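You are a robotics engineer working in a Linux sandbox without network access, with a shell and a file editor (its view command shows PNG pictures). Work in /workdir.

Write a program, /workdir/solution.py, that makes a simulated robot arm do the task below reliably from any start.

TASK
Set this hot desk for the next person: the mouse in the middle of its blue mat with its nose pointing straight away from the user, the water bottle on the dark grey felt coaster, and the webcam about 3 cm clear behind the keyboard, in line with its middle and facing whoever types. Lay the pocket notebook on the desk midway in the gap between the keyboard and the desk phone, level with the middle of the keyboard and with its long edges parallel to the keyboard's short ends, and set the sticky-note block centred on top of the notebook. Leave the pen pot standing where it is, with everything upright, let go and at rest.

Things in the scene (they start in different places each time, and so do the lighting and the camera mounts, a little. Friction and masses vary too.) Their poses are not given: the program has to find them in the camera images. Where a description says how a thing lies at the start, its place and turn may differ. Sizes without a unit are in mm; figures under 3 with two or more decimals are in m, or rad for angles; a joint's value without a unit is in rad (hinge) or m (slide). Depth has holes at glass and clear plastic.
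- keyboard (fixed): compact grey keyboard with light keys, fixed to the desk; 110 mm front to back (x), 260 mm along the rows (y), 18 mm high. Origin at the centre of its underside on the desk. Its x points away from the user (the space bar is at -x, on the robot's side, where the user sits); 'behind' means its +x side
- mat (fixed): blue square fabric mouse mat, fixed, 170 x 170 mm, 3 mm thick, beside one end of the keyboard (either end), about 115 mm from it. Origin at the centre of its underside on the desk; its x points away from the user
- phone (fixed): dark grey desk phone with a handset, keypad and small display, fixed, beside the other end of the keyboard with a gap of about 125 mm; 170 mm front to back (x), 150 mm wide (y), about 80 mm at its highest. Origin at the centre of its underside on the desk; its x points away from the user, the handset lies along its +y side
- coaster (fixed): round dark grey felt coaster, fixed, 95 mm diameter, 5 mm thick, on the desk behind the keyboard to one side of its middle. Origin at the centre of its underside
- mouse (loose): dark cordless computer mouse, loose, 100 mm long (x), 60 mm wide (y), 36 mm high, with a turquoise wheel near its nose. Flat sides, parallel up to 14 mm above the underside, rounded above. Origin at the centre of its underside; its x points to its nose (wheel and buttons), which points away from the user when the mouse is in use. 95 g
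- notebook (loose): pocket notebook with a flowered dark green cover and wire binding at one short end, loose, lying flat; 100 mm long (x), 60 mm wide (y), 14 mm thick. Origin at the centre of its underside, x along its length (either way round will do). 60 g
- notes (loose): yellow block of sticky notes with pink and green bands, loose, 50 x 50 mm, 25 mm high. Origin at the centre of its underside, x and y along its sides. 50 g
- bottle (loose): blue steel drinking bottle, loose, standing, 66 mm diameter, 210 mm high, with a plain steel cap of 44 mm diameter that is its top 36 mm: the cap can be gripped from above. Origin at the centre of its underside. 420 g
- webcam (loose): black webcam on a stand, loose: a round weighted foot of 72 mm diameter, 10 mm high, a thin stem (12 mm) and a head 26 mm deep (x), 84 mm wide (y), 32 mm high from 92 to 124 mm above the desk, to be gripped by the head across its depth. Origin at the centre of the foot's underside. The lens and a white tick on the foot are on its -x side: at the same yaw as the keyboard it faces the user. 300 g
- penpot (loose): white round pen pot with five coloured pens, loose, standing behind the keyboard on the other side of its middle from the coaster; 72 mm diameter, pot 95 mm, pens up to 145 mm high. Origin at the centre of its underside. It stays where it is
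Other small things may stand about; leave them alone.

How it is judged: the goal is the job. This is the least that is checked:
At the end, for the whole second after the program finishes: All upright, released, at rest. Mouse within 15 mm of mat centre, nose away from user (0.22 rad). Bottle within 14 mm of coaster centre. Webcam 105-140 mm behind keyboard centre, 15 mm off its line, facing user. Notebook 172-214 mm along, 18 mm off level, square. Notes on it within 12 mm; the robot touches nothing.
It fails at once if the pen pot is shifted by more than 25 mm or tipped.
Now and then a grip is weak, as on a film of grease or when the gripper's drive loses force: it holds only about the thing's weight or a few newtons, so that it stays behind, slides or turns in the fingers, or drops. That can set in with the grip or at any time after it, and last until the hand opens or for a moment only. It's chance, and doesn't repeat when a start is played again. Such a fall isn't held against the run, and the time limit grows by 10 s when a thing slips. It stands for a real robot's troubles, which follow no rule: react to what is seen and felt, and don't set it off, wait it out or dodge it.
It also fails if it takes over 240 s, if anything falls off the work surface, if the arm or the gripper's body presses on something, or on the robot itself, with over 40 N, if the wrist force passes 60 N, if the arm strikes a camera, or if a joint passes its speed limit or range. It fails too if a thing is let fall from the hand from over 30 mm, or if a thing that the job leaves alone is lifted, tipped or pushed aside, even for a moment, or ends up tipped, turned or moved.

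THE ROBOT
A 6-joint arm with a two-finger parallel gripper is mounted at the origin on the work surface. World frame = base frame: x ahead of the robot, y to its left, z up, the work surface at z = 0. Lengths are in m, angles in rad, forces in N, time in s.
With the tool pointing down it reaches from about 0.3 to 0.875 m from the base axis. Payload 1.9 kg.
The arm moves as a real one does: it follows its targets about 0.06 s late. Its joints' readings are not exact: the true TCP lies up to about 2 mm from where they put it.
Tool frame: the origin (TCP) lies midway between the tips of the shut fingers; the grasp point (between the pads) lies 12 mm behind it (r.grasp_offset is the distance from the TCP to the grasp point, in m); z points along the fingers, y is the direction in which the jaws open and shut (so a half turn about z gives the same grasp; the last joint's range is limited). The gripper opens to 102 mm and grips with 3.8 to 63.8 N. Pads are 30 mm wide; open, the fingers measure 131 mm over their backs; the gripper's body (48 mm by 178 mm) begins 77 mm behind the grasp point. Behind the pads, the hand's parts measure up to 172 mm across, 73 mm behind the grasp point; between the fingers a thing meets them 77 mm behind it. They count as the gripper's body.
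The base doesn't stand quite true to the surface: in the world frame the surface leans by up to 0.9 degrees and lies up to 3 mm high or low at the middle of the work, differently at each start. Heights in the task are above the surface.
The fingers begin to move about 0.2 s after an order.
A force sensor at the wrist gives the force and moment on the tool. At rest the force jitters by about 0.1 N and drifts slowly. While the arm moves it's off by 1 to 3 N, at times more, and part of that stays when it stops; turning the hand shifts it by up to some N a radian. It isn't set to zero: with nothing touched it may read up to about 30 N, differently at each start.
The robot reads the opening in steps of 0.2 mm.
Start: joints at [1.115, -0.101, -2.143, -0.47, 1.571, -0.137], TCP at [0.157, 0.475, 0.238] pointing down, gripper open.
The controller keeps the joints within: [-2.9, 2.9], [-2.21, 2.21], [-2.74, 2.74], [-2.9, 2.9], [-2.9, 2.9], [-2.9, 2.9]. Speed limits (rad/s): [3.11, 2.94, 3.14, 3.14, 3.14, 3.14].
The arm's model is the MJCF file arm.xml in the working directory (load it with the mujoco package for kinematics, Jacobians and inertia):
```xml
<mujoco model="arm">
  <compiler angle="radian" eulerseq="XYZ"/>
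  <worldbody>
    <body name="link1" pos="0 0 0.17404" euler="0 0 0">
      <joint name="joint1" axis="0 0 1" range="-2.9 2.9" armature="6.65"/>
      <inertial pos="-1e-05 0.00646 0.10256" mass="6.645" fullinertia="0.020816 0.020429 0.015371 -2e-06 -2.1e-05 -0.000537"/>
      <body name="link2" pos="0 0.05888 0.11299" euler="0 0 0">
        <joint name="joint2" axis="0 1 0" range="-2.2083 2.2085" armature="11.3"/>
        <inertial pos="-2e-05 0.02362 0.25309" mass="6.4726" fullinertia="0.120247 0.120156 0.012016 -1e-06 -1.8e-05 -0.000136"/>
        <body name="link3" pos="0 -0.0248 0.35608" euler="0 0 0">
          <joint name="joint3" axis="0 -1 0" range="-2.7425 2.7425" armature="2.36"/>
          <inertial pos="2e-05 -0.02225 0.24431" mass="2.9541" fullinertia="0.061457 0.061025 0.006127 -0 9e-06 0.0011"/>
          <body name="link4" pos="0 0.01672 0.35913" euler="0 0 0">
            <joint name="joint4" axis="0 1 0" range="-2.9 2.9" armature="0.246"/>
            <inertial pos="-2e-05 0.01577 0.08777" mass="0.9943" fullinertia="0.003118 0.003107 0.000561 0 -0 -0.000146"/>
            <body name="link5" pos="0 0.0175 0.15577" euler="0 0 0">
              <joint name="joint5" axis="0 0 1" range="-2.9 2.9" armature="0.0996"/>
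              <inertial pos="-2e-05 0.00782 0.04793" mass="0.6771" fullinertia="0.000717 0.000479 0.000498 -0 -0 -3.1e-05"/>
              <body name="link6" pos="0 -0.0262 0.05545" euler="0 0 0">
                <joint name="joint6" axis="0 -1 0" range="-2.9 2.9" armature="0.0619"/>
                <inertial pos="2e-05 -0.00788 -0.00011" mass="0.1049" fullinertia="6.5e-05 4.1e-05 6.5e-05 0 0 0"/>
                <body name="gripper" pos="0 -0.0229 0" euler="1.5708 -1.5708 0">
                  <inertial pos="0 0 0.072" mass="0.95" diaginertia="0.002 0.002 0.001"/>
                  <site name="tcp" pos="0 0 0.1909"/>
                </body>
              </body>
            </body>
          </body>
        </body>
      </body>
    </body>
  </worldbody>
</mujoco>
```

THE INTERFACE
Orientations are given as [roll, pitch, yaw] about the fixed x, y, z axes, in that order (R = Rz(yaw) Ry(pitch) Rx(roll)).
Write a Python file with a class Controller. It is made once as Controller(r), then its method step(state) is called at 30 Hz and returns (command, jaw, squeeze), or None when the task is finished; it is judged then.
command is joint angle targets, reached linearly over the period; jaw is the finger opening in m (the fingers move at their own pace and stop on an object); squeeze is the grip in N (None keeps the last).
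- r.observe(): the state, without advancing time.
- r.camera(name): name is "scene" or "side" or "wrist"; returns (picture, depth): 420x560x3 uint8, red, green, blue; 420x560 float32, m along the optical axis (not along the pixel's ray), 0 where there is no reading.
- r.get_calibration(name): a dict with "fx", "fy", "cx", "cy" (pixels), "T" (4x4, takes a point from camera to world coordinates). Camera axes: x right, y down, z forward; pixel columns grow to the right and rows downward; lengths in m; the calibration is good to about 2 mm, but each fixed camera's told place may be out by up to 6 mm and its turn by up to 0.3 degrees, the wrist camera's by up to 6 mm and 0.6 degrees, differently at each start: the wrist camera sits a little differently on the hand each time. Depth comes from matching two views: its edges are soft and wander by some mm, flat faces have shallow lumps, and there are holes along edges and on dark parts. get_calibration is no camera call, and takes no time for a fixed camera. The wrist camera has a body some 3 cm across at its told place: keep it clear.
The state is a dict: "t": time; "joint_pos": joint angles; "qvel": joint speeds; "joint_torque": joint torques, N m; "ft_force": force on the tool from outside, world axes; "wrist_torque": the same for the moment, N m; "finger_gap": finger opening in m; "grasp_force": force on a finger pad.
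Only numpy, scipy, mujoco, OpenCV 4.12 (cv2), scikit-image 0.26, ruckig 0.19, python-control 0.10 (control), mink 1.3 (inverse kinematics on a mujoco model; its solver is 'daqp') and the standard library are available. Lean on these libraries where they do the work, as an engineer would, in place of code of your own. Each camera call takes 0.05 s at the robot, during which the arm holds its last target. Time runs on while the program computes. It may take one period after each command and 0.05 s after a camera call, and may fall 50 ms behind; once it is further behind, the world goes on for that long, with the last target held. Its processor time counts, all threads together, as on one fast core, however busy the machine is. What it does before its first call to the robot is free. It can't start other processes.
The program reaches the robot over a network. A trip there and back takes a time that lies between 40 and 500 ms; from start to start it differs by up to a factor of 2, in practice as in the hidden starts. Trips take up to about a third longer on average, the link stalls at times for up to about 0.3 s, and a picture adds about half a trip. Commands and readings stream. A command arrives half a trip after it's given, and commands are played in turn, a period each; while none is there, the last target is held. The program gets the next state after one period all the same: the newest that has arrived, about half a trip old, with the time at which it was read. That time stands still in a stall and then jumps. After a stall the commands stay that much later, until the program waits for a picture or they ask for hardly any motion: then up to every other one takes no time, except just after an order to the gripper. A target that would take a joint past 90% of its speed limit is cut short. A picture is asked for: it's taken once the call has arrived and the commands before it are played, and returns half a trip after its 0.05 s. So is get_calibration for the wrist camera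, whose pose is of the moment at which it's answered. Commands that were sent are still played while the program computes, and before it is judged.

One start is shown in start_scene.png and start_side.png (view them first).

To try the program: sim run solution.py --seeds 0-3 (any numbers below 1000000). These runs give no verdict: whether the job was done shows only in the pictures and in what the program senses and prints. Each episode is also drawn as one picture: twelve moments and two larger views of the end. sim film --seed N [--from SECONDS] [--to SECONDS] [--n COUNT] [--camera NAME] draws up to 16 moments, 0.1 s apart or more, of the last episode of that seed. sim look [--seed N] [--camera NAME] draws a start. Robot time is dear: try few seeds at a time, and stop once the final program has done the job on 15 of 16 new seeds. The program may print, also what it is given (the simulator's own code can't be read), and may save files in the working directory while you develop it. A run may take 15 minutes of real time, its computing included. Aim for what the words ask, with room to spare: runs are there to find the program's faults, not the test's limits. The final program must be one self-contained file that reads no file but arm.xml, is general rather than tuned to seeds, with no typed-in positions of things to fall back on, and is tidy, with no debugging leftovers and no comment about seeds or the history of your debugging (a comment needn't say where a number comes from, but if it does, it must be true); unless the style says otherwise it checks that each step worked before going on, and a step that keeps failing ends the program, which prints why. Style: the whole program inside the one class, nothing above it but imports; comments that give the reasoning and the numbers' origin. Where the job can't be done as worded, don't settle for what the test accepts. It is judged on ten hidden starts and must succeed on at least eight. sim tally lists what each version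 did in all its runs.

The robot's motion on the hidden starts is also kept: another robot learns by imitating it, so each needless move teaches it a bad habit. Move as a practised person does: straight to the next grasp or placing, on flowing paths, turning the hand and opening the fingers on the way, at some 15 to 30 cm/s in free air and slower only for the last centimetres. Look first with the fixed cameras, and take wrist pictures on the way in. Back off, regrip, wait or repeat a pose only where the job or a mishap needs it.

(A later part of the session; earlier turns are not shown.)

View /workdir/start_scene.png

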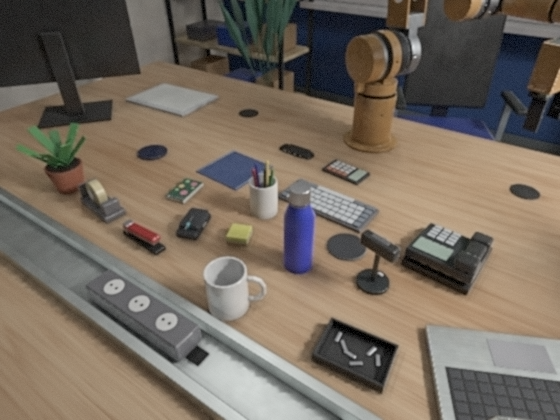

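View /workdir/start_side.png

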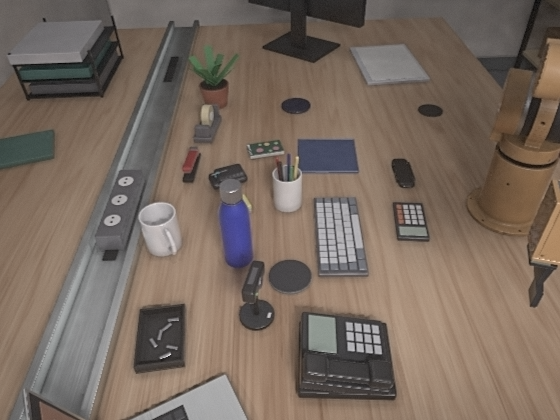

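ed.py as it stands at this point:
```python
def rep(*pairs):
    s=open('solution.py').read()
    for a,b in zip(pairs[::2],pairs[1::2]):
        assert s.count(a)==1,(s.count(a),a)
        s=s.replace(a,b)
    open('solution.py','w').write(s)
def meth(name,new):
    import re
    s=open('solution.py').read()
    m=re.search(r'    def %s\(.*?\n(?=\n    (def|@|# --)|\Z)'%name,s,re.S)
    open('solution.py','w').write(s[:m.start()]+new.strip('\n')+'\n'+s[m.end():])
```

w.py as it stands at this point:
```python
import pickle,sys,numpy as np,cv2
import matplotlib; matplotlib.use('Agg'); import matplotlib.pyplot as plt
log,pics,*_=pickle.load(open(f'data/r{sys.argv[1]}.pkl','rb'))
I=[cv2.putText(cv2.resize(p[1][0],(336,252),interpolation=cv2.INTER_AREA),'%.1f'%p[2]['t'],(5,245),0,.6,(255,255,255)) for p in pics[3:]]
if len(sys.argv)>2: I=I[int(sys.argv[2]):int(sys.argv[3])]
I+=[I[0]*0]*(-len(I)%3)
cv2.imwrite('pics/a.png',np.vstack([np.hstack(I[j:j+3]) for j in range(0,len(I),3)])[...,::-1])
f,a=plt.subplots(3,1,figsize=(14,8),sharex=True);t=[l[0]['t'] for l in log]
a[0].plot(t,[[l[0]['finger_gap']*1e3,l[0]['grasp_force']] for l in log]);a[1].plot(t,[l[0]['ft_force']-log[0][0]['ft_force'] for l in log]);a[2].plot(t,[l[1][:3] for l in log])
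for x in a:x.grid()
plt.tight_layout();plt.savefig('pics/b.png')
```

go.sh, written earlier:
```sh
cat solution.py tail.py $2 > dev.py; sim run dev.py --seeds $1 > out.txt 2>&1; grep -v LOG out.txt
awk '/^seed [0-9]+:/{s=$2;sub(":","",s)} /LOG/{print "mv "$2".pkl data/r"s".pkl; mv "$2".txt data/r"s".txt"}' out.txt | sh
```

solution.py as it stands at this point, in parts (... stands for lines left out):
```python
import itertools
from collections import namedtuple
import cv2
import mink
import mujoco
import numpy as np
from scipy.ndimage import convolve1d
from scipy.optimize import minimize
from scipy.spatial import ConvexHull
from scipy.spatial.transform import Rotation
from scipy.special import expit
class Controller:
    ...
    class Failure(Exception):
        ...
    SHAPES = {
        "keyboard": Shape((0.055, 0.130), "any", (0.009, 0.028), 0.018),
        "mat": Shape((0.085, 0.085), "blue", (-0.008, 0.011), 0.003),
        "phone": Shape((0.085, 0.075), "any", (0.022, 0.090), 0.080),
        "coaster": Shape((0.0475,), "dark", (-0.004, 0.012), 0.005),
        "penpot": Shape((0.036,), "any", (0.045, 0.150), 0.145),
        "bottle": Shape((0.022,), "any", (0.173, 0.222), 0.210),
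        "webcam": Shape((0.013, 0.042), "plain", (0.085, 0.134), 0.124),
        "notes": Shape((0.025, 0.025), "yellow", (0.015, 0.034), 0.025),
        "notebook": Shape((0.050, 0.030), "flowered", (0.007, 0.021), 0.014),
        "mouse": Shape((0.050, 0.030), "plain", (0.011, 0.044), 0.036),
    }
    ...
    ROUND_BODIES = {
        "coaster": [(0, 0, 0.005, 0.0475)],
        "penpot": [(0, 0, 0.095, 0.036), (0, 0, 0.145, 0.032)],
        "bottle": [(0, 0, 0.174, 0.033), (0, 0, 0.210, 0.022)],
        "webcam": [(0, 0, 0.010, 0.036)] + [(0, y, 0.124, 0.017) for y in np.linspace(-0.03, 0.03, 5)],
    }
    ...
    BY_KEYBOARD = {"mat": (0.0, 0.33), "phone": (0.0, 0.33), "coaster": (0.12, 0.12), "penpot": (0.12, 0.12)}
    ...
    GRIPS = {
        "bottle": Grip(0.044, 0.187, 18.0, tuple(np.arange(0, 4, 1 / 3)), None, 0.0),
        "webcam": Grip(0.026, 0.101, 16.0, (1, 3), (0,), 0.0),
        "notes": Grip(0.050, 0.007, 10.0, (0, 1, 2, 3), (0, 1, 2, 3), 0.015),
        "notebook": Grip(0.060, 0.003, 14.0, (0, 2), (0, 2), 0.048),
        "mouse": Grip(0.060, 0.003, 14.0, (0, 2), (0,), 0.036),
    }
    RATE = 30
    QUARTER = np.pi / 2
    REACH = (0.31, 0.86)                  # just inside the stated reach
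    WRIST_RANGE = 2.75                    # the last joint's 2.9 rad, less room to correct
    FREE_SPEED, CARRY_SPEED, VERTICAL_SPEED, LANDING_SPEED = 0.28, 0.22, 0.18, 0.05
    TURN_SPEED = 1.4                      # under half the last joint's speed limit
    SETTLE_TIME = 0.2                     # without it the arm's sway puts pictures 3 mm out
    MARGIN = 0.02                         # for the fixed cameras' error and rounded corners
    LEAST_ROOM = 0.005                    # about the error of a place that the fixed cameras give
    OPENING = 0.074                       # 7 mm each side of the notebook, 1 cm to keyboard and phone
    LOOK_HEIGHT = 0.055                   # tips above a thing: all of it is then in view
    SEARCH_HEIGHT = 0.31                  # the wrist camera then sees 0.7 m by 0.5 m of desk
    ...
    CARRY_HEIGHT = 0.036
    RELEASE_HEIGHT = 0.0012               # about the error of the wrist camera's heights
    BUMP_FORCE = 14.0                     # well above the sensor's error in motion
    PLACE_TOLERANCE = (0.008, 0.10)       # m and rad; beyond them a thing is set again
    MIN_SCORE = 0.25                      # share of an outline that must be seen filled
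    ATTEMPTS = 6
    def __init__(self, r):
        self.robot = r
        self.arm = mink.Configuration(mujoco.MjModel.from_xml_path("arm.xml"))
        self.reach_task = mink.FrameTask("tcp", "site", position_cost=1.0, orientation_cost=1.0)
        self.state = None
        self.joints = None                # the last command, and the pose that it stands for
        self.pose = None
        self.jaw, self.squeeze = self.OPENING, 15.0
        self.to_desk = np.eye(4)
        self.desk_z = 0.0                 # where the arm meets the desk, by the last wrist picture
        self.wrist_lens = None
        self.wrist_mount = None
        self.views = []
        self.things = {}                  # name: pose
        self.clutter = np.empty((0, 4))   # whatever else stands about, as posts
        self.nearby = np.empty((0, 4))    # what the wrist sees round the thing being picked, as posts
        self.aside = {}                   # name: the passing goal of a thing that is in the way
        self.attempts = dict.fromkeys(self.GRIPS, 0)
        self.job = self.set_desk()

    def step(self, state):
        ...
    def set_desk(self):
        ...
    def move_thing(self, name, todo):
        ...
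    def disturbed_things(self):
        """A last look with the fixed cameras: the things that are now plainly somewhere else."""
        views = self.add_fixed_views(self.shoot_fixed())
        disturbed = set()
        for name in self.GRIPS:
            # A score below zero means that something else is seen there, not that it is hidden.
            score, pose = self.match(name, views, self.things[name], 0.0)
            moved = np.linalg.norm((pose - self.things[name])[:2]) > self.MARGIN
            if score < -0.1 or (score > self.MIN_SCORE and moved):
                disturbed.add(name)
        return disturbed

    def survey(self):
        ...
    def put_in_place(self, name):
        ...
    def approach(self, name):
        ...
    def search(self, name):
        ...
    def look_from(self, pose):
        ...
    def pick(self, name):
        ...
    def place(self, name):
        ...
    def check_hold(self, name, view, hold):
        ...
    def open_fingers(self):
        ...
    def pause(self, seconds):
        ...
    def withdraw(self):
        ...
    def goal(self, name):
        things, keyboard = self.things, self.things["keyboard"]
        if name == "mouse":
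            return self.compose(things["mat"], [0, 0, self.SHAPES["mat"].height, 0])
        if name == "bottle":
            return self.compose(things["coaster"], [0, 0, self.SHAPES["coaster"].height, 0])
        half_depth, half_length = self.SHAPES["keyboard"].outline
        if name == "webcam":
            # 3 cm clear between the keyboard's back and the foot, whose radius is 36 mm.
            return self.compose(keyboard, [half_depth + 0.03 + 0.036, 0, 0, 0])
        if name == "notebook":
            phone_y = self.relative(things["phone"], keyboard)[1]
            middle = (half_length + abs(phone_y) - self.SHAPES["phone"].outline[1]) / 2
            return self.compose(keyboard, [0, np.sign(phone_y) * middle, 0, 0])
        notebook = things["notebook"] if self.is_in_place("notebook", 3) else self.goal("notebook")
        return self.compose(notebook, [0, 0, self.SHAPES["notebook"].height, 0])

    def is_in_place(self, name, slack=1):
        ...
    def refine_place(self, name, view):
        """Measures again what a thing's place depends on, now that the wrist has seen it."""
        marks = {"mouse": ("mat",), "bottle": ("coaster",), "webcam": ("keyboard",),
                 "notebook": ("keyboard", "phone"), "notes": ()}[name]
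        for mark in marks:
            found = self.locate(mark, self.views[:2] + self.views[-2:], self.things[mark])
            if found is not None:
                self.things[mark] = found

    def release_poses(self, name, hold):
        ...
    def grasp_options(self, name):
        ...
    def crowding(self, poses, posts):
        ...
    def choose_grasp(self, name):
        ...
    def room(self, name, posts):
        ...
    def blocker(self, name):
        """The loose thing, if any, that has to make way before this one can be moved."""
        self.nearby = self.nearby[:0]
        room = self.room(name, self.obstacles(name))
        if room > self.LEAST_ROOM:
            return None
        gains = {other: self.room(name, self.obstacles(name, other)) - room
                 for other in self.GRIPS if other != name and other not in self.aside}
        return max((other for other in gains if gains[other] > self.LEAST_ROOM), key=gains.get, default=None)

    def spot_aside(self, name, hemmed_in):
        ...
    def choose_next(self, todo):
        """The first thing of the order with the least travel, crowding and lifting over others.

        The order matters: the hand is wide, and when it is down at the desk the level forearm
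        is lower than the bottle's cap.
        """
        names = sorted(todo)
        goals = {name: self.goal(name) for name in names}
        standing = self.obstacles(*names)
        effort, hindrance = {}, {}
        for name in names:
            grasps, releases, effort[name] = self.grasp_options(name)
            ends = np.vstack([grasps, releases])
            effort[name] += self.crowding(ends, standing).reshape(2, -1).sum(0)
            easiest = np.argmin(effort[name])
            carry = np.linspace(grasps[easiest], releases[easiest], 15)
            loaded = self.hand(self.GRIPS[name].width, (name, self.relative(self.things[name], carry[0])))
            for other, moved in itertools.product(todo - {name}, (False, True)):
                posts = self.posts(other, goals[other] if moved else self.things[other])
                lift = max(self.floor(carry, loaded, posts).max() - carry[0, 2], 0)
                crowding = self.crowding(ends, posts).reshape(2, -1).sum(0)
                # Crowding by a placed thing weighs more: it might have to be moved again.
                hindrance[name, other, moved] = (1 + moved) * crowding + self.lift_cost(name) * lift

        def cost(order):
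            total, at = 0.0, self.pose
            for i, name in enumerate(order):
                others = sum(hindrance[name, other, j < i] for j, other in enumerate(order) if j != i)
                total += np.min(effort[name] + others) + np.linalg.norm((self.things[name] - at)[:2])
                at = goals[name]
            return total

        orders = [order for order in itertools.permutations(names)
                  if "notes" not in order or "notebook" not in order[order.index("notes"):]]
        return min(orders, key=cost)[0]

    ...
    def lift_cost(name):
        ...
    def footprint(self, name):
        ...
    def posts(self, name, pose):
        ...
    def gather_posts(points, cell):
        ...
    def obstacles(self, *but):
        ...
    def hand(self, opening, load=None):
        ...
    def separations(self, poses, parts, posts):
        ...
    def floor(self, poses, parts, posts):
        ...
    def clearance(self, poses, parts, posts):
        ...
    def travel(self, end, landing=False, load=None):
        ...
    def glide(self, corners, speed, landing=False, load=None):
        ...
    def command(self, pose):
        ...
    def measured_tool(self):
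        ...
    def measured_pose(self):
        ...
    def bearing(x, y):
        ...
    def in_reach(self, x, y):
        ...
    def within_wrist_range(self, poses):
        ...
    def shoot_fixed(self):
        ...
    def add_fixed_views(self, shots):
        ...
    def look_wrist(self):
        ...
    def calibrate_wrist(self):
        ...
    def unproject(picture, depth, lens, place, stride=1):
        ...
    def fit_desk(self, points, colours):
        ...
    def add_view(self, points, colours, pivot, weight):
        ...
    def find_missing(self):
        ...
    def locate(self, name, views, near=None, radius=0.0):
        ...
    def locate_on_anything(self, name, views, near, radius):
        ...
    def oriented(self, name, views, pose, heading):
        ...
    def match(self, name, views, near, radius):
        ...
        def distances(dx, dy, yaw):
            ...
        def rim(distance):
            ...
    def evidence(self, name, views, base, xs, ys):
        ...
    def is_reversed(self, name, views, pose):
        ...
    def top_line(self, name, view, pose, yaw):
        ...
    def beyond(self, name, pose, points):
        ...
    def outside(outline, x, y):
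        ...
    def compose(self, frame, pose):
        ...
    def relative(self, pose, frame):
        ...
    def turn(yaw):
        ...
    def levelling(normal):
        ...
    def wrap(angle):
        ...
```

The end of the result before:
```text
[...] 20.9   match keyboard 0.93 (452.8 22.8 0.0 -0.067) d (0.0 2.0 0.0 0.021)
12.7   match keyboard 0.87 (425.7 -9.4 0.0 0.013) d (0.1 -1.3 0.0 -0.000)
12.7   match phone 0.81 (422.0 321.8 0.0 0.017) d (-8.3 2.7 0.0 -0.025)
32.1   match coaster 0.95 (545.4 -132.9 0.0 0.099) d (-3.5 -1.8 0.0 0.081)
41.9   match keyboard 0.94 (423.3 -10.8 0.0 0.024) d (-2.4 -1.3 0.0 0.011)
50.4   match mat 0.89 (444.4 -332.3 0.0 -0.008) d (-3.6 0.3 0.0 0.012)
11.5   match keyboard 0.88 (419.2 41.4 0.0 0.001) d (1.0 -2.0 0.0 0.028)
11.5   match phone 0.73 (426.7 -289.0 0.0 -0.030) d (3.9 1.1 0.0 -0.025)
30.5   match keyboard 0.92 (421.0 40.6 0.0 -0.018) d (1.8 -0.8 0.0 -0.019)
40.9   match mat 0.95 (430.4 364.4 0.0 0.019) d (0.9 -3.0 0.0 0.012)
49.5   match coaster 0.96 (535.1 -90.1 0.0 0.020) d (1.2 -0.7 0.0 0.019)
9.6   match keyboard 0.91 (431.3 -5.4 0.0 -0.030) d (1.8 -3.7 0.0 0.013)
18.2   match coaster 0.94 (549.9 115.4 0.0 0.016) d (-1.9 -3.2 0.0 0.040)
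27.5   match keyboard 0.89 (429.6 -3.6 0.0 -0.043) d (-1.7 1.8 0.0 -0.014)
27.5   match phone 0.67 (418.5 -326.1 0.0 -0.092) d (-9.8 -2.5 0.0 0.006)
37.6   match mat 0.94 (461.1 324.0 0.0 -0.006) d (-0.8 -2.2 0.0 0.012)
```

```bash
cd /workdir; python - <<'E'
from ed import rep
rep('''        things, keyboard = self.things, self.things["keyboard"]
''','''        if name in self.aside:
            return self.aside[name]
        things, keyboard = self.things, self.things["keyboard"]
''',
'''                # Crowding by a placed thing weighs more: it might have to be moved again.
                hindrance[name, other, moved] = (1 + moved) * crowding + self''','''                # At worst the other is set aside, which for one already placed makes two more moves.
                hindrance[name, other, moved] = np.minimum(crowding, 6 * (1 + moved)) + self''',
'self.views[:2] + self.views[-2:]','self.views')
E
sh go.sh 19,22,24,10
```

View /workdir/pics/film_56_30.png

```text
seed 19: ran (65.74 s, 0.97 s of it while the program computed)
  peaks (forces smoothed over 0.04 s; joint_speed as a share of its limit): {'wrist_N': 5.37, 'joint_speed': 0.49}
  printed:
    13 webcam (0.4 0.2 0.0 -0.005) sag 0.7 dx 0.0
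    23 mouse (-0.0 0.9 0.0 -0.010) sag 0.0 dx 0.0
    32 bottle (0.6 0.2 0.0 0.039) sag 0.7 dx 0.0
    42 webcam (0.3 0.6 0.0 0.007) sag 0.7 dx 0.0
    52 notebook (0.9 0.3 0.0 -0.000) sag 0.5 dx 0.0
    62 notes (-0.4 -0.1 0.0 -0.005) sag 0.0 dx 0.0
    The desk is set.
seed 22: ran (65.38 s, 1.31 s of it while the program computed)
  peaks (forces smoothed over 0.04 s; joint_speed as a share of its limit): {'wrist_N': 6.94, 'joint_speed': 0.48}
  printed:
    13 notebook (1.2 0.0 0.0 0.001) sag 0.5 dx 0.0
    24 notes (-0.5 -0.2 0.0 -0.005) sag 0.0 dx 0.0
    34 webcam (0.1 1.1 0.0 -0.004) sag 0.3 dx 0.0
    43 bottle (0.4 -0.0 0.0 -0.001) sag 0.7 dx 0.0
    54 mouse (0.7 0.5 0.0 0.010) sag 0.0 dx 0.0
    Stopped: the notebook is nowhere to be seen upright
seed 24: ran (59.08 s, 0.87 s of it while the program computed)
  peaks (forces smoothed over 0.04 s; joint_speed as a share of its limit): {'wrist_N': 6.78, 'joint_speed': 0.62}
  printed:
    14 notebook (1.4 -0.0 0.0 0.009) sag 0.4 dx 0.0
    24 notes (0.4 0.6 0.0 0.001) sag 0.0 dx 0.0
    36 mouse (-0.2 0.6 0.0 -0.024) sag 0.3 dx 0.0
    45 webcam (-0.3 1.6 0.0 0.005) sag 0.0 dx 0.0
    55 bottle (0.5 0.3 0.0 0.065) sag 1.4 dx 0.0
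    The desk is set.
seed 10: ran (61.88 s, 1.06 s of it while the program computed)
  peaks (forces smoothed over 0.04 s; joint_speed as a share of its limit): {'wrist_N': 5.91, 'joint_speed': 0.52}
  printed:
    17 mouse (0.8 0.9 0.0 -0.028) sag 0.0 dx 0.0
    26 webcam (0.2 -1.7 0.0 -0.002) sag 0.1 dx 0.0
    36 notebook (1.5 0.3 0.0 0.007) sag 0.0 dx 0.0
    48 notes (0.9 0.2 0.0 -0.010) sag 0.0 dx 0.0
    58 bottle (0.4 -0.3 0.0 -0.017) sag 1.6 dx 0.0
    The desk is set.
seed 10 drawn, picture: /workdir/pics/film_60_10.png
seed 19 drawn, picture: /workdir/pics/film_60_19.png
seed 22 drawn, picture: /workdir/pics/film_60_22.png
seed 24 drawn, picture: /workdir/pics/film_60_24.png
4 run
```

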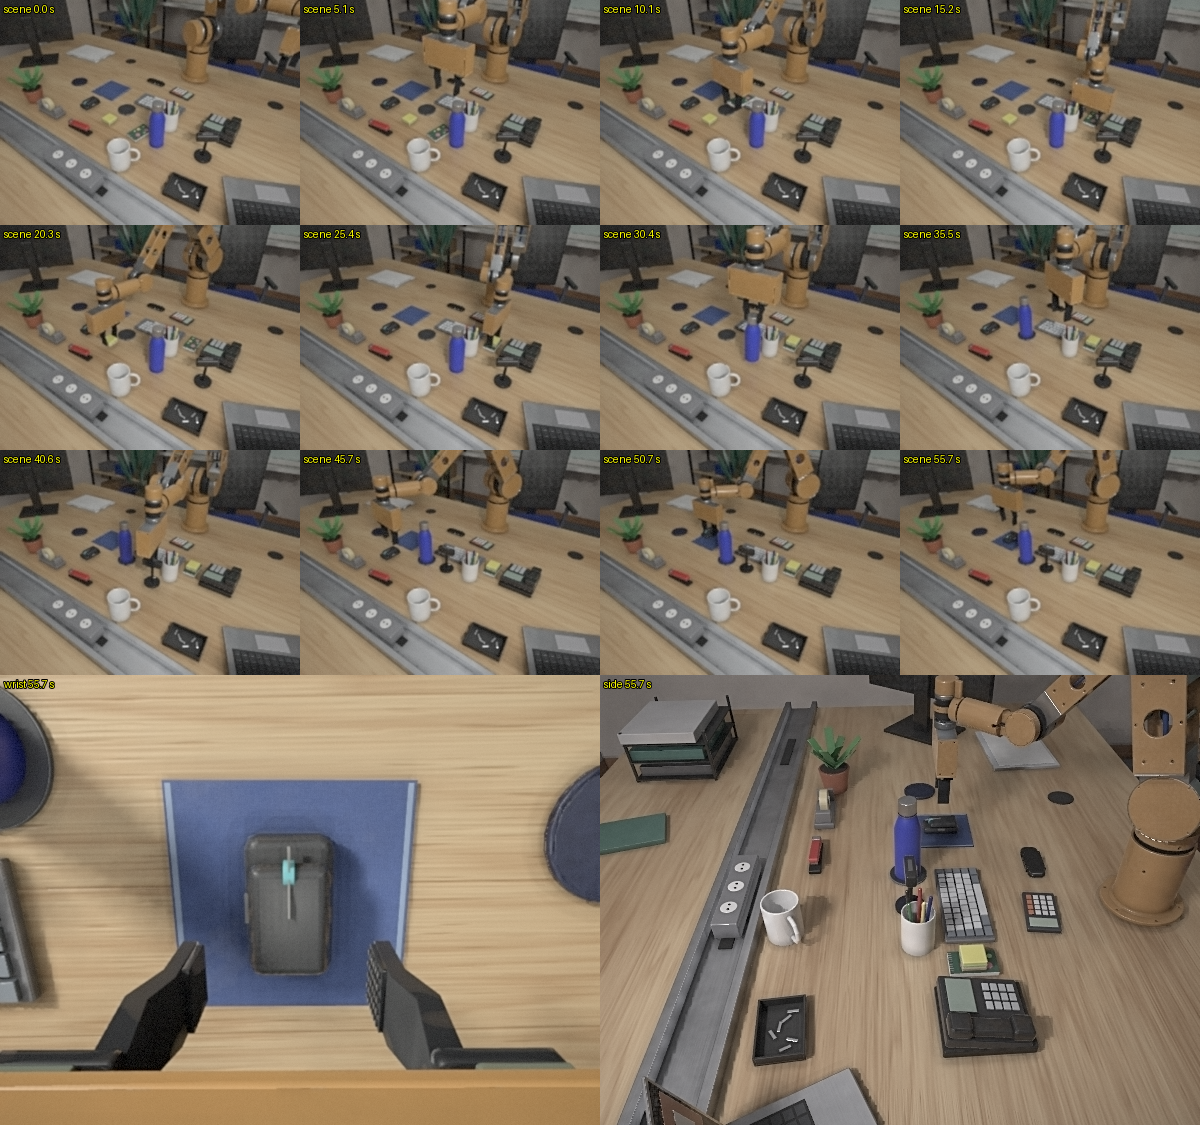

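```bash
cd /workdir; for s in 19 22 24 10 7 30 36; do grep -A5 "END" data/r$s.txt | tail -5 | awk '/match/{printf "%s %s %s %s | ",$3,$4,$10,$11}END{print ""}'; done; python - <<'E'
from ed import rep
rep('''        for name in self.GRIPS:
            # A score''','''        for name in self.GRIPS.keys() - {"notebook"}:        # the notes hide it, and go where it goes
            # A score''',
'''                 for other in self.GRIPS if other != name and other not in self.aside}
''','''                 for other in self.GRIPS if other != name and other not in self.aside}
        if name == "notes" or self.is_in_place("notes"):
            gains.pop("notebook", None)              # it has to stay, as their base
''')
E
cat > t3.py <<'E'
B2=Controller
class Controller(B2):
    done=set()
    def travel(s,e,landing=False,load=None):
        g=super().travel(e,landing,load)
        if not load or load[0] in s.done: return (yield from g)
        s.done.add(load[0]); f=np.random.default_rng(time.time_ns()).uniform(-.1,.9); d0=np.linalg.norm((e-s.pose)[:2]); fired=False
        while True:
            try: next(g)
            except StopIteration as x: return x.value
            if not fired and np.linalg.norm((e-s.pose)[:2])<(1-f)*d0:
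                fired=True; s.ov=(len(s.log)+5,s.GRIPS[load[0]].width+.002); print('inject',load[0],'%.2f'%f,F(s.pose))
            yield
    def step(s,st):
        r=super().step(st); ov=getattr(s,'ov',(0,0))
        if r and len(s.log)<=ov[0]: return r[0],ov[1],r[2]
        return r
E
sh go.sh 40-43 t3.py
```

```text
bottle 0.40 (1.2 0.6 | webcam 0.66 (2.3 -2.9 | notes 0.80 (4.5 0.6 | notebook 0.14 (3.8 -4.9 | mouse 0.45 (-0.4 -1.1 | 
bottle 0.26 (-3.3 -0.5 | webcam 0.61 (-1.9 3.9 | notes 0.77 (-1.9 0.4 | notebook -0.35 (-51.4 -33.4 | mouse 0.50 (-5.1 0.2 | 
bottle 0.54 (1.6 -2.9 | webcam 0.40 (8.1 -5.0 | notes 0.59 (0.7 -9.0 | notebook 0.14 (-2.8 -18.7 | mouse 0.84 (0.4 -3.7 | 
bottle 0.55 (-0.3 1.2 | webcam 0.43 (3.5 10.3 | notes 0.73 (-0.2 -0.3 | notebook 0.12 (3.1 -12.6 | mouse 0.85 (-1.5 2.8 | 
bottle 0.66 (-0.4 1.2 | webcam 0.35 (1.2 2.1 | notes 0.83 (2.7 2.2 | notebook 0.17 (4.3 -10.7 | mouse 0.85 (0.2 2.1 | 
bottle 0.37 (6.6 -0.6 | webcam 0.53 (7.7 8.3 | notes 0.86 (5.3 -0.6 | notebook 0.24 (2.7 -2.0 | mouse 0.52 (4.1 -1.5 | 
bottle 0.42 (-3.2 -0.1 | webcam 0.49 (-1.7 8.8 | notes 0.83 (0.2 -3.8 | notebook 0.20 (3.0 -16.2 | mouse 0.84 (-0.4 1.6 | 
seed 40: ran (96.8 s, 0.91 s of it while the program computed)
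  peaks (forces smoothed over 0.04 s; joint_speed as a share of its limit): {'wrist_N': 4.88, 'joint_speed': 0.49}
  printed:
    inject mouse 0.12 (688.6 108.7 126.9 -0.128)
    10 mouse (209.9 385.7 -3.0 -0.044) 
    mouse: it slipped out of the fingers
    21 mouse (0.3 -1.2 0.0 -0.064) sag 0.7 dx 0.0
    inject notebook -0.08 (644.6 292.5 3.0 0.106)
    28 notebook (178.5 120.1 0.0 0.182) 
    notebook: it slipped out of the fingers
    37 notebook (1.0 -0.0 0.0 0.003) sag 0.0 dx 0.0
    inject notes 0.69 (453.8 41.9 80.0 -1.700)
    46 notes (-0.7 -64.6 -14.0 1.545) 
    notes: it slipped out of the fingers
    54 notes (-0.7 -0.3 0.0 -0.022) sag 0.0 dx 0.0
    inject webcam 0.77 (592.2 -18.9 137.0 1.559)
    62 webcam (-0.9 0.1 0.0 -0.012) sag 0.0 dx 0.0
    webcam: it slipped out of the fingers
    70 webcam (-0.6 1.2 0.0 -0.002) sag 0.9 dx 0.0
    inject bottle 0.29 (652.6 -156.5 224.5 0.042)
    77 bottle (1.6 5.0 -5.0 -0.049) sag 0.0 dx 0.0
    bottle: it slipped out of the fingers
    86 bottle (-37.6 3.9 0.0 0.068) sag 3.3 dx 0.0
    bottle: it came to rest off its place
    93 bottle (0.4 -0.1 0.0 0.045) sag 1.6 dx 4.5
    The desk is set.
seed 41: ran (84.73 s, 0.82 s of it while the program computed)
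  peaks (forces smoothed over 0.04 s; joint_speed as a share of its limit): {'wrist_N': 11.77, 'joint_speed': 0.48}
  printed:
    inject notebook 0.24 (567.5 -86.7 54.1 -0.151)
    11 notebook (77.5 -217.2 0.0 -0.135) 
    notebook: it slipped out of the fingers
    20 notebook (2.0 -0.3 0.0 0.009) sag 0.0 dx 0.0
    inject notes 0.60 (504.4 211.3 106.9 -1.386)
    28 notes (29.6 11.3 -14.0 0.034) 
    notes: it slipped out of the fingers
    39 notes (-0.2 0.7 0.0 -0.016) sag 0.0 dx 0.0
    inject webcam 0.50 (620.7 32.5 155.6 1.477)
    46 webcam (0.1 10.1 0.0 0.006) sag 0.0 dx 8.1
    webcam: it slipped out of the fingers
    54 webcam (0.6 2.0 0.0 -0.004) sag 0.0 dx 0.0
    inject mouse 0.18 (665.9 -90.5 52.4 0.429)
    61 mouse (161.7 212.8 -3.0 0.285) 
    mouse: it slipped out of the fingers
    71 mouse (-0.1 -0.0 0.0 -0.005) sag 2.4 dx 0.0
    inject bottle 0.58 (566.1 -212.1 226.0 -0.473)
    79 bottle (-1.3 -3.3 -5.0 -0.488) sag 0.0 dx 0.0
    bottle: it slipped out of the fingers
    Stopped: the bottle is nowhere to be seen upright
seed 42: ran (60.27 s, 0.7 s of it while the program computed)
  peaks (forces smoothed over 0.04 s; joint_speed as a share of its limit): {'wrist_N': 6.1, 'joint_speed': 0.45}
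  printed:
    inject bottle 0.49 (608.8 132.8 225.5 0.076)
    10 bottle (16.1 -0.8 -5.0 -0.035) sag 0.0 dx 11.2
    bottle: it slipped out of the fingers
    17 bottle (-0.3 -0.4 0.0 0.011) sag 1.5 dx 0.0
    inject mouse 0.87 (442.3 294.1 41.7 0.083)
    24 mouse (7.5 0.9 -3.0 -0.013) sag 0.0 dx 0.0
    mouse: it slipped out of the fingers
    31 mouse (-0.1 1.0 0.0 0.005) sag 2.5 dx 0.0
    inject webcam -0.04 (671.8 17.7 101.0 1.451)
    40 webcam (0.8 0.1 0.0 0.005) sag 16.5 dx 0.0
    inject notebook 0.20 (633.5 -232.4 76.4 -0.174)
    47 notebook (131.6 -47.1 0.0 -0.133) 
    notebook: it slipped out of the fingers
    49 notes (-30.8 63.4 0.0 -0.015) 
    notes: no room for the hand
    51 notes (-30.6 63.4 0.0 -0.035) 
    notes: no room for the hand
    53 notes (-30.6 63.2 0.0 -0.018) 
    notes: no room for the hand
    54 notes (-30.6 63.3 0.0 -0.008) 
    notes: no room for the hand
    56 notes (-30.5 63.4 0.0 -0.020) 
    notes: no room for the hand
    58 notes (-30.6 63.3 0.0 -0.013) 
    notes: no room for the hand
    Stopped: the notes is not in place after 6 tries
seed 43: ran (16.05 s, 0.7 s of it while the program computed)
  peaks (forces smoothed over 0.04 s; joint_speed as a share of its limit): {'wrist_N': 6.52, 'joint_speed': 0.24}
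  printed:
    inject bottle 0.28 (642.9 -151.1 224.6 0.066)
    11 bottle (0.9 1.3 -5.0 -0.023) sag 0.0 dx 0.0
    bottle: it slipped out of the fingers
    Stopped: the bottle is nowhere to be seen upright
seed 40 drawn, picture: /workdir/pics/film_64_40.png
seed 41 drawn, picture: /workdir/pics/film_64_41.png
seed 42 drawn, picture: /workdir/pics/film_64_42.png
seed 43 drawn, picture: /workdir/pics/film_64_43.png
4 run
```

```bash
cd /workdir; cat data/r43.txt; sed -n '/START notebook/,$p' data/r42.txt | head; python w.py 42; sim film --seed 43 --from 7 --to 11.5 --n 16 --camera scene; grep -A14 "77.*START" data/r40.txt
```

View /workdir/pics/a.png

View /workdir/pics/b.png

```text
1.6 START bottle
6.3   look (683.5 -167.2 265.4 0.041) err (-0.1 0.0 1.2 0.000) desk -0.4 gap 73.9 f 0.0
6.3   match bottle 0.89 (684.3 -166.0 0.0 0.067) d (0.8 1.2 0.0 0.027)
10.1   look (558.5 -120.6 228.6 0.063) err (0.1 -0.1 -0.7 0.000) desk -1.0 gap 0.4 f 0.0
10.1   match coaster 0.92 (557.8 -122.0 0.0 0.085) d (-0.7 -1.4 0.0 0.023)
10.1   match bottle 0.00 (1249.5 -1373.6 41.6 3.807) d (691.0 -1253.0 0.0 3.745)
10.1   hold (-0.0 0.0 -187.0 0.000) (-0.0 0.0 -187.0 0.000) sag 0.0 dx 0.0 ()
10.8 END bottle it slipped out of the fingers (0.9 1.3 -5.0 -0.023)
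10.8 START bottle
12.2   look (558.6 -120.6 264.8 0.063) err (0.1 -0.1 -0.1 -0.000) desk -0.8 gap 73.9 f 0.0
12.2   match bottle -0.64 (642.1 -197.8 0.0 0.107) d (83.5 -77.1 0.0 0.044)
13.6   look (558.6 -120.6 310.0 0.063) err (-0.0 0.0 -0.1 0.000) desk -0.9 gap 73.9 f 0.0
13.6   match bottle 0.00 (778.4 -291.3 0.0 0.248) d (219.9 -170.7 0.0 0.186)
39.9 START notebook
42.8   look (670.7 -123.3 68.8 -0.299) err (0.4 -0.1 1.1 -0.000) desk 4.5 gap 73.9 f 0.0
42.8   match notebook 0.98 (665.8 -121.3 0.0 -0.262) d (-5.0 2.0 0.0 0.037)
46.9 END notebook it slipped out of the fingers (131.6 -47.1 0.0 -0.133)
46.9 START notes
49.0   look (582.5 -313.8 100.0 1.278) err (0.3 -0.1 0.4 0.000) desk 4.5 gap 73.9 f 0.0
49.0   match notes 0.95 (581.8 -299.6 0.0 -0.307) d (-5.1 -0.2 0.0 -0.015)
49.4 END notes no room for the hand (-30.8 63.4 0.0 -0.015)
49.4 START notes
50.7   look (577.2 -313.9 100.0 1.264) err (-0.1 -0.2 0.3 -0.000) desk 4.4 gap 73.9 f 0.0
picture: /workdir/pics/part_0_43.png
```

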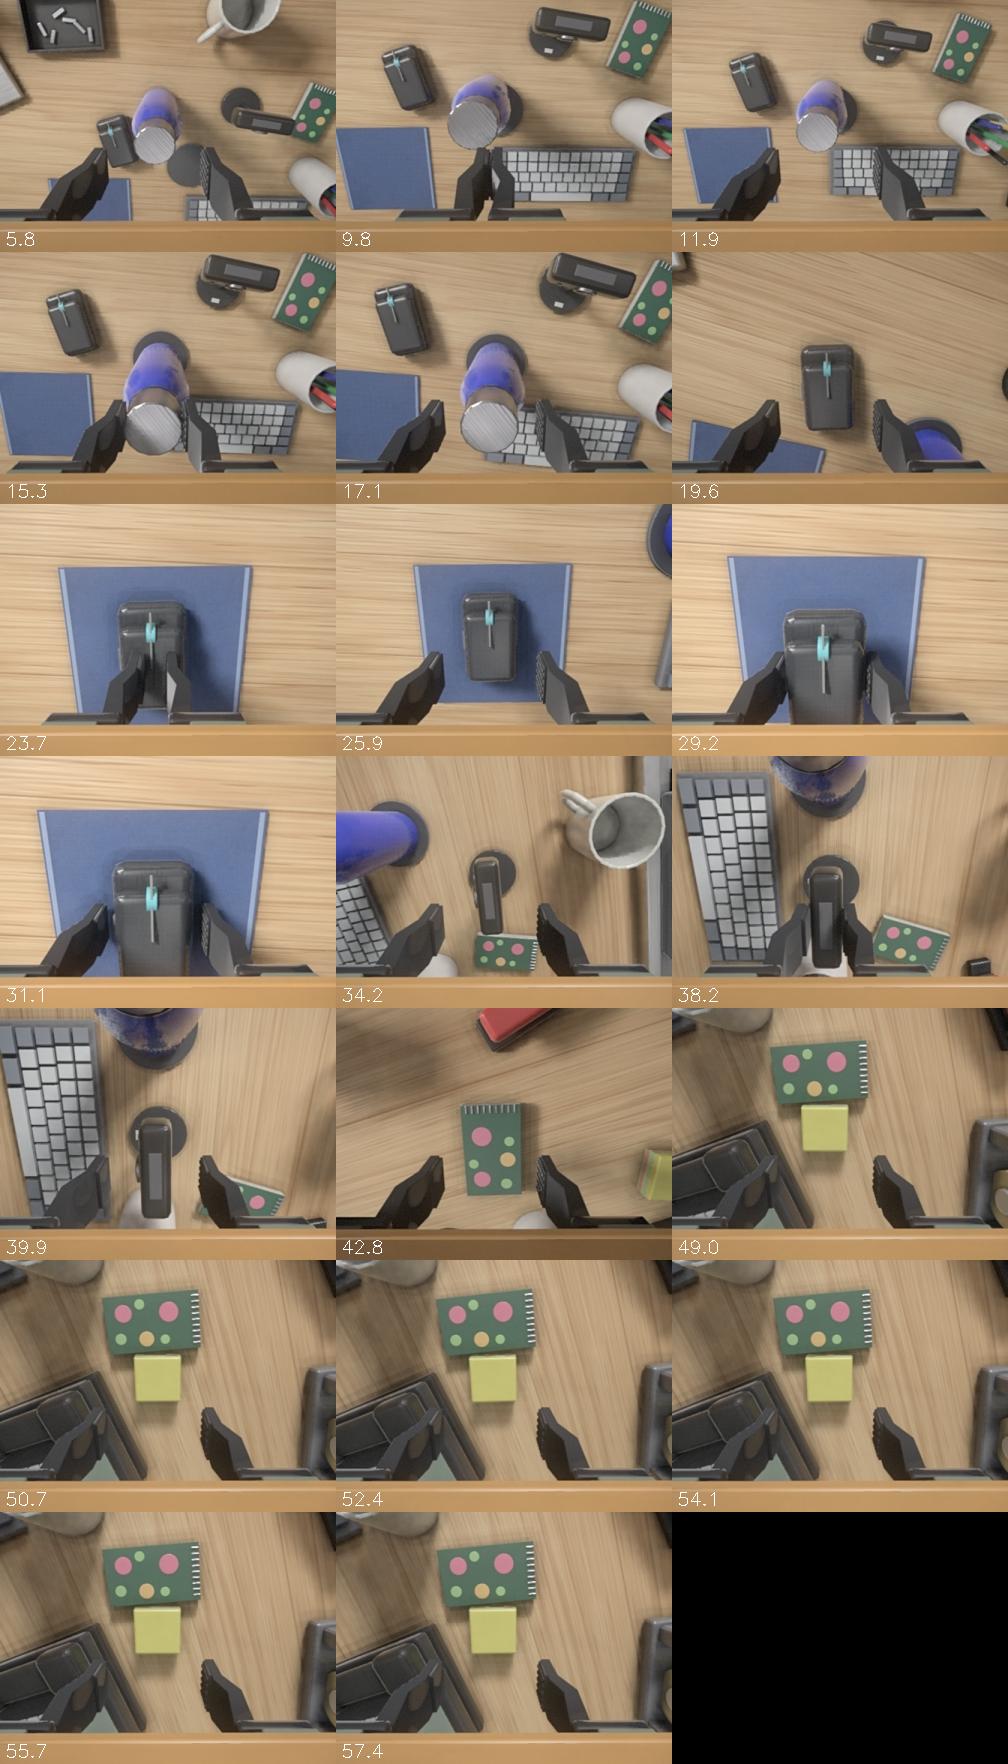

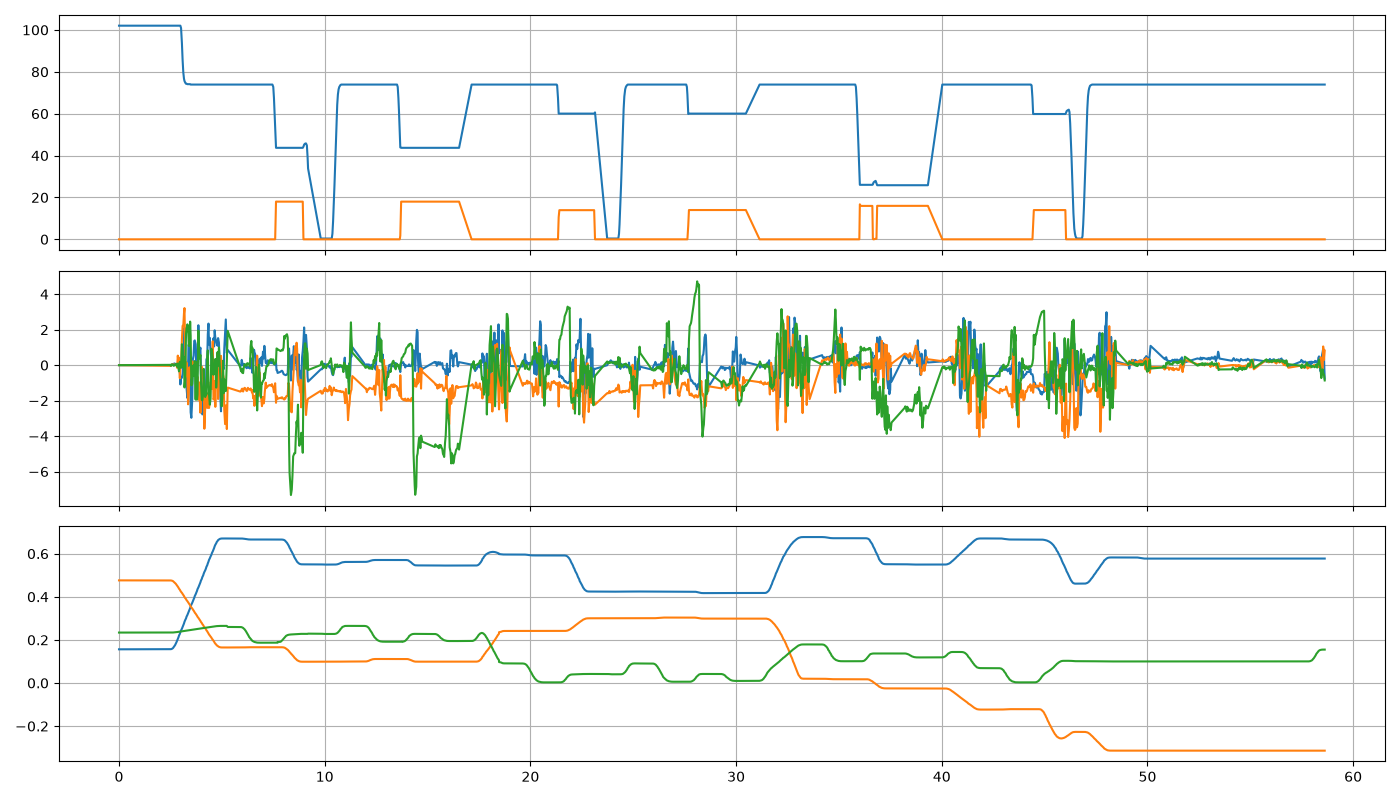

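View /workdir/pics/part_0_43.png

```bash
cd /workdir; sed -n '/START bottle/,$p' data/r40.txt; python - <<'E'
import pickle,glob,numpy as np
for f in sorted(glob.glob('data/r*.pkl')):
    log=pickle.load(open(f,'rb'))[0];o=[];cur=[]
    for l in log:
        g=l[0]['finger_gap']
        if l[2]==0 and min(abs(g-w) for w in(.06,.05,.0437,.026))<.0007: cur.append(l[0]['grasp_force'])
        elif cur:
            if len(cur)>10:o.append('%.1f/%.1f'%(min(cur[4:]),max(cur[4:])))
            cur=[]
    print(f,*o)
E
```

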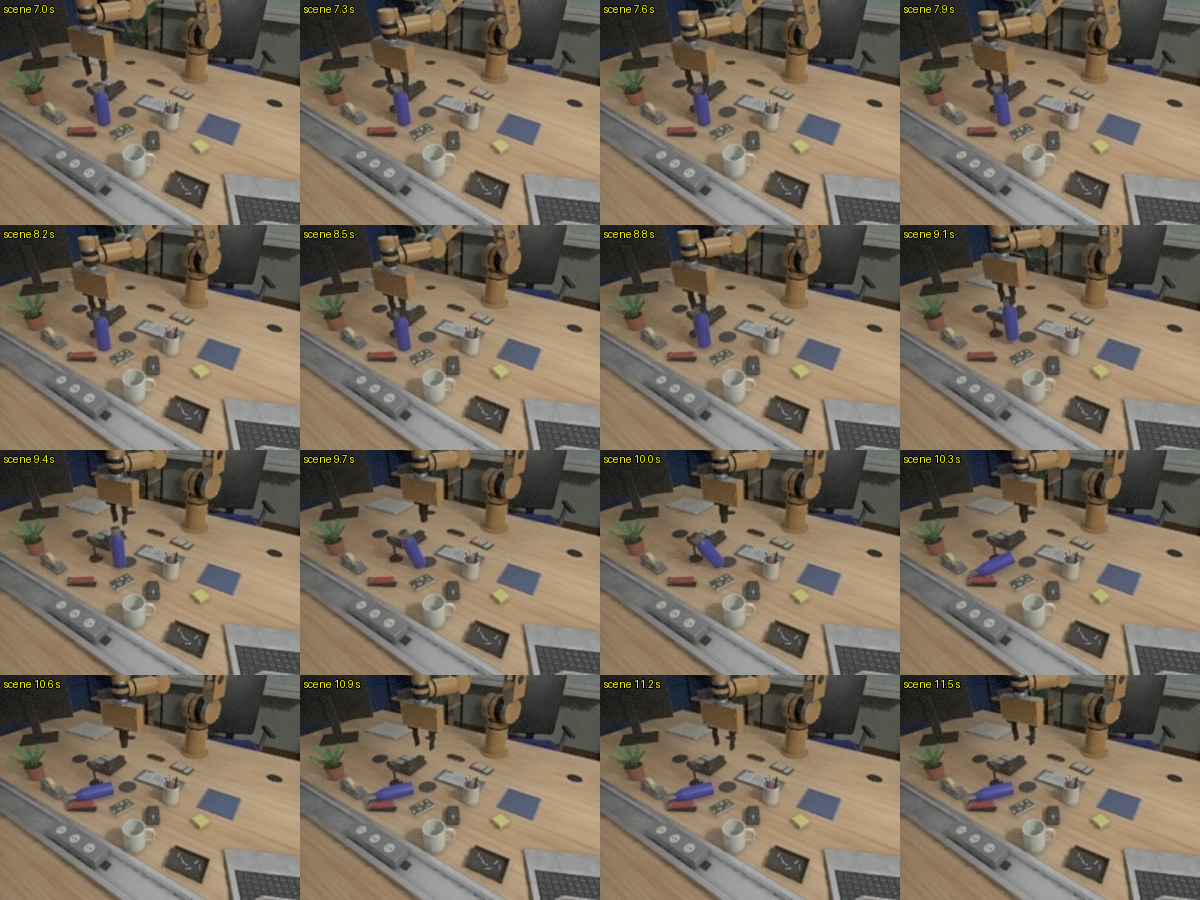

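```text
69.5 START bottle
72.1   look (696.9 -162.3 264.6 0.025) err (-0.2 -0.2 0.4 -0.000) desk 8.6 gap 73.9 f 0.0
72.1   match bottle 0.84 (695.5 -166.4 0.0 0.086) d (-1.4 -4.1 0.0 0.061)
76.2   look (556.4 -134.2 228.4 -0.055) err (0.0 -0.0 -0.7 -0.000) desk 8.3 gap 0.4 f 0.0
76.2   match coaster 0.97 (554.9 -139.2 0.0 -0.006) d (-1.5 -5.0 0.0 0.049)
76.2   match bottle -0.26 (595.7 -139.4 41.4 -0.348) d (39.3 -5.2 0.0 -0.293)
76.2   hold (0.0 0.0 -187.0 0.000) (0.0 0.0 -187.0 0.000) sag 0.0 dx 0.0 ()
76.8 END bottle it slipped out of the fingers (1.6 5.0 -5.0 -0.049)
76.8 START bottle
78.4   look (556.5 -134.2 264.8 -0.055) err (0.1 -0.1 0.0 -0.000) desk 8.5 gap 73.9 f 0.0
78.4   match bottle 0.87 (635.1 -151.5 0.0 -0.071) d (78.6 -17.3 0.0 -0.016)
80.0   look (635.1 -151.5 264.9 -0.071) err (-0.1 0.1 1.4 0.000) desk 8.6 gap 73.9 f 0.0
80.0   match bottle 0.81 (633.6 -150.0 0.0 -0.033) d (-1.5 1.5 0.0 0.038)
83.8   look (554.9 -139.2 228.4 -0.006) err (0.0 0.1 -1.0 0.000) desk 8.2 gap 43.7 f 18.0
83.8   match coaster 0.97 (554.8 -139.0 0.0 0.026) d (-0.1 0.2 0.0 0.031)
83.8   match bottle 0.86 (555.9 -139.0 42.0 0.016) d (1.0 0.2 0.0 0.022)
83.8   hold (0.0 0.0 -187.0 -0.000) (0.0 0.0 -187.0 -0.000) sag 3.3 dx 0.0 ()
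85.7   look (554.8 -139.0 196.1 0.026) err (0.4 -0.2 0.4 -0.000) desk 8.6 gap 73.9 f 0.0
85.7   match bottle 0.31 (517.2 -136.1 5.0 0.094) d (-37.6 2.9 0.0 0.068)
85.7 END bottle it came to rest off its place (-37.6 3.9 0.0 0.068)
85.7 START bottle
87.4   look (517.2 -136.1 269.4 0.094) err (-0.0 0.1 -0.9 0.000) desk 9.1 gap 73.9 f 0.0
87.4   match bottle 0.88 (527.5 -136.6 5.0 0.108) d (10.4 -0.5 0.0 0.014)
91.1   look (554.8 -139.0 227.9 0.026) err (-0.3 0.2 -0.1 0.000) desk 9.2 gap 43.7 f 18.0
91.1   match coaster 0.97 (554.9 -139.0 0.0 0.068) d (0.1 0.0 0.0 0.043)
91.1   match bottle 0.89 (559.3 -138.6 39.4 0.008) d (4.5 0.4 0.0 -0.017)
91.1   hold (0.0 0.0 -187.0 0.000) (4.5 0.0 -187.0 0.000) sag 1.6 dx 4.5 ()
92.9   look (550.4 -139.3 195.4 0.068) err (0.4 -0.2 0.4 -0.000) desk 8.6 gap 73.9 f 0.0
92.9   match bottle 0.89 (555.3 -139.1 5.0 0.114) d (0.4 -0.1 0.0 0.045)
92.9 END bottle None (0.4 -0.1 0.0 0.045)
94.0   match mouse 0.62 (433.9 -329.9 3.0 -0.196) d (-0.1 6.9 0.0 -0.060)
94.0   match bottle 0.53 (556.1 -135.2 5.0 0.074) d (0.7 3.8 0.0 -0.040)
94.0   match notes 0.86 (458.7 185.5 14.0 -0.128) d (2.5 4.3 0.0 -0.034)
94.0   match webcam 0.62 (565.9 -16.8 0.0 -0.118) d (3.2 3.3 0.0 -0.053)
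data/r10.pkl 14.0/14.0 16.0/16.0 14.0/14.0 15.0/15.0 18.0/18.0
data/r19.pkl 16.0/16.0 27.3/27.3 18.0/18.0 16.0/16.0 14.0/14.0 9.9/9.9
data/r22.pkl 14.0/14.0 8.0/10.0 16.0/16.0 18.0/18.0 14.0/14.0
data/r24.pkl 18.5/18.5 12.5/12.5 20.6/20.6 16.0/16.0 18.0/18.0
data/r30.pkl 36.4/36.4 10.0/10.0 18.0/18.0 15.9/15.9 14.0/14.0
data/r36.pkl 36.4/36.4 3.2/10.0 16.0/16.0 13.9/13.9 18.0/18.0
data/r40.pkl 14.0/14.0 30.5/30.5 14.0/14.0 14.0/14.0 9.9/9.9 10.0/10.0 15.9/15.9 16.0/16.0 18.0/18.0 18.0/18.0 18.0/18.0
data/r41.pkl 0.0/14.0 13.9/14.0 0.0/10.0 10.0/10.0 0.0/16.0 16.0/16.0 0.0/17.4 20.6/20.7 18.0/18.0
data/r42.pkl 0.0/18.0 18.0/18.0 0.0/13.9 14.0/14.0 0.1/16.0 16.0/16.0 0.0/14.0
data/r43.pkl 1.0/18.0
data/r7.pkl 15.9/16.0 18.0/18.0 27.4/27.4 14.0/14.0 4.4/15.0
```

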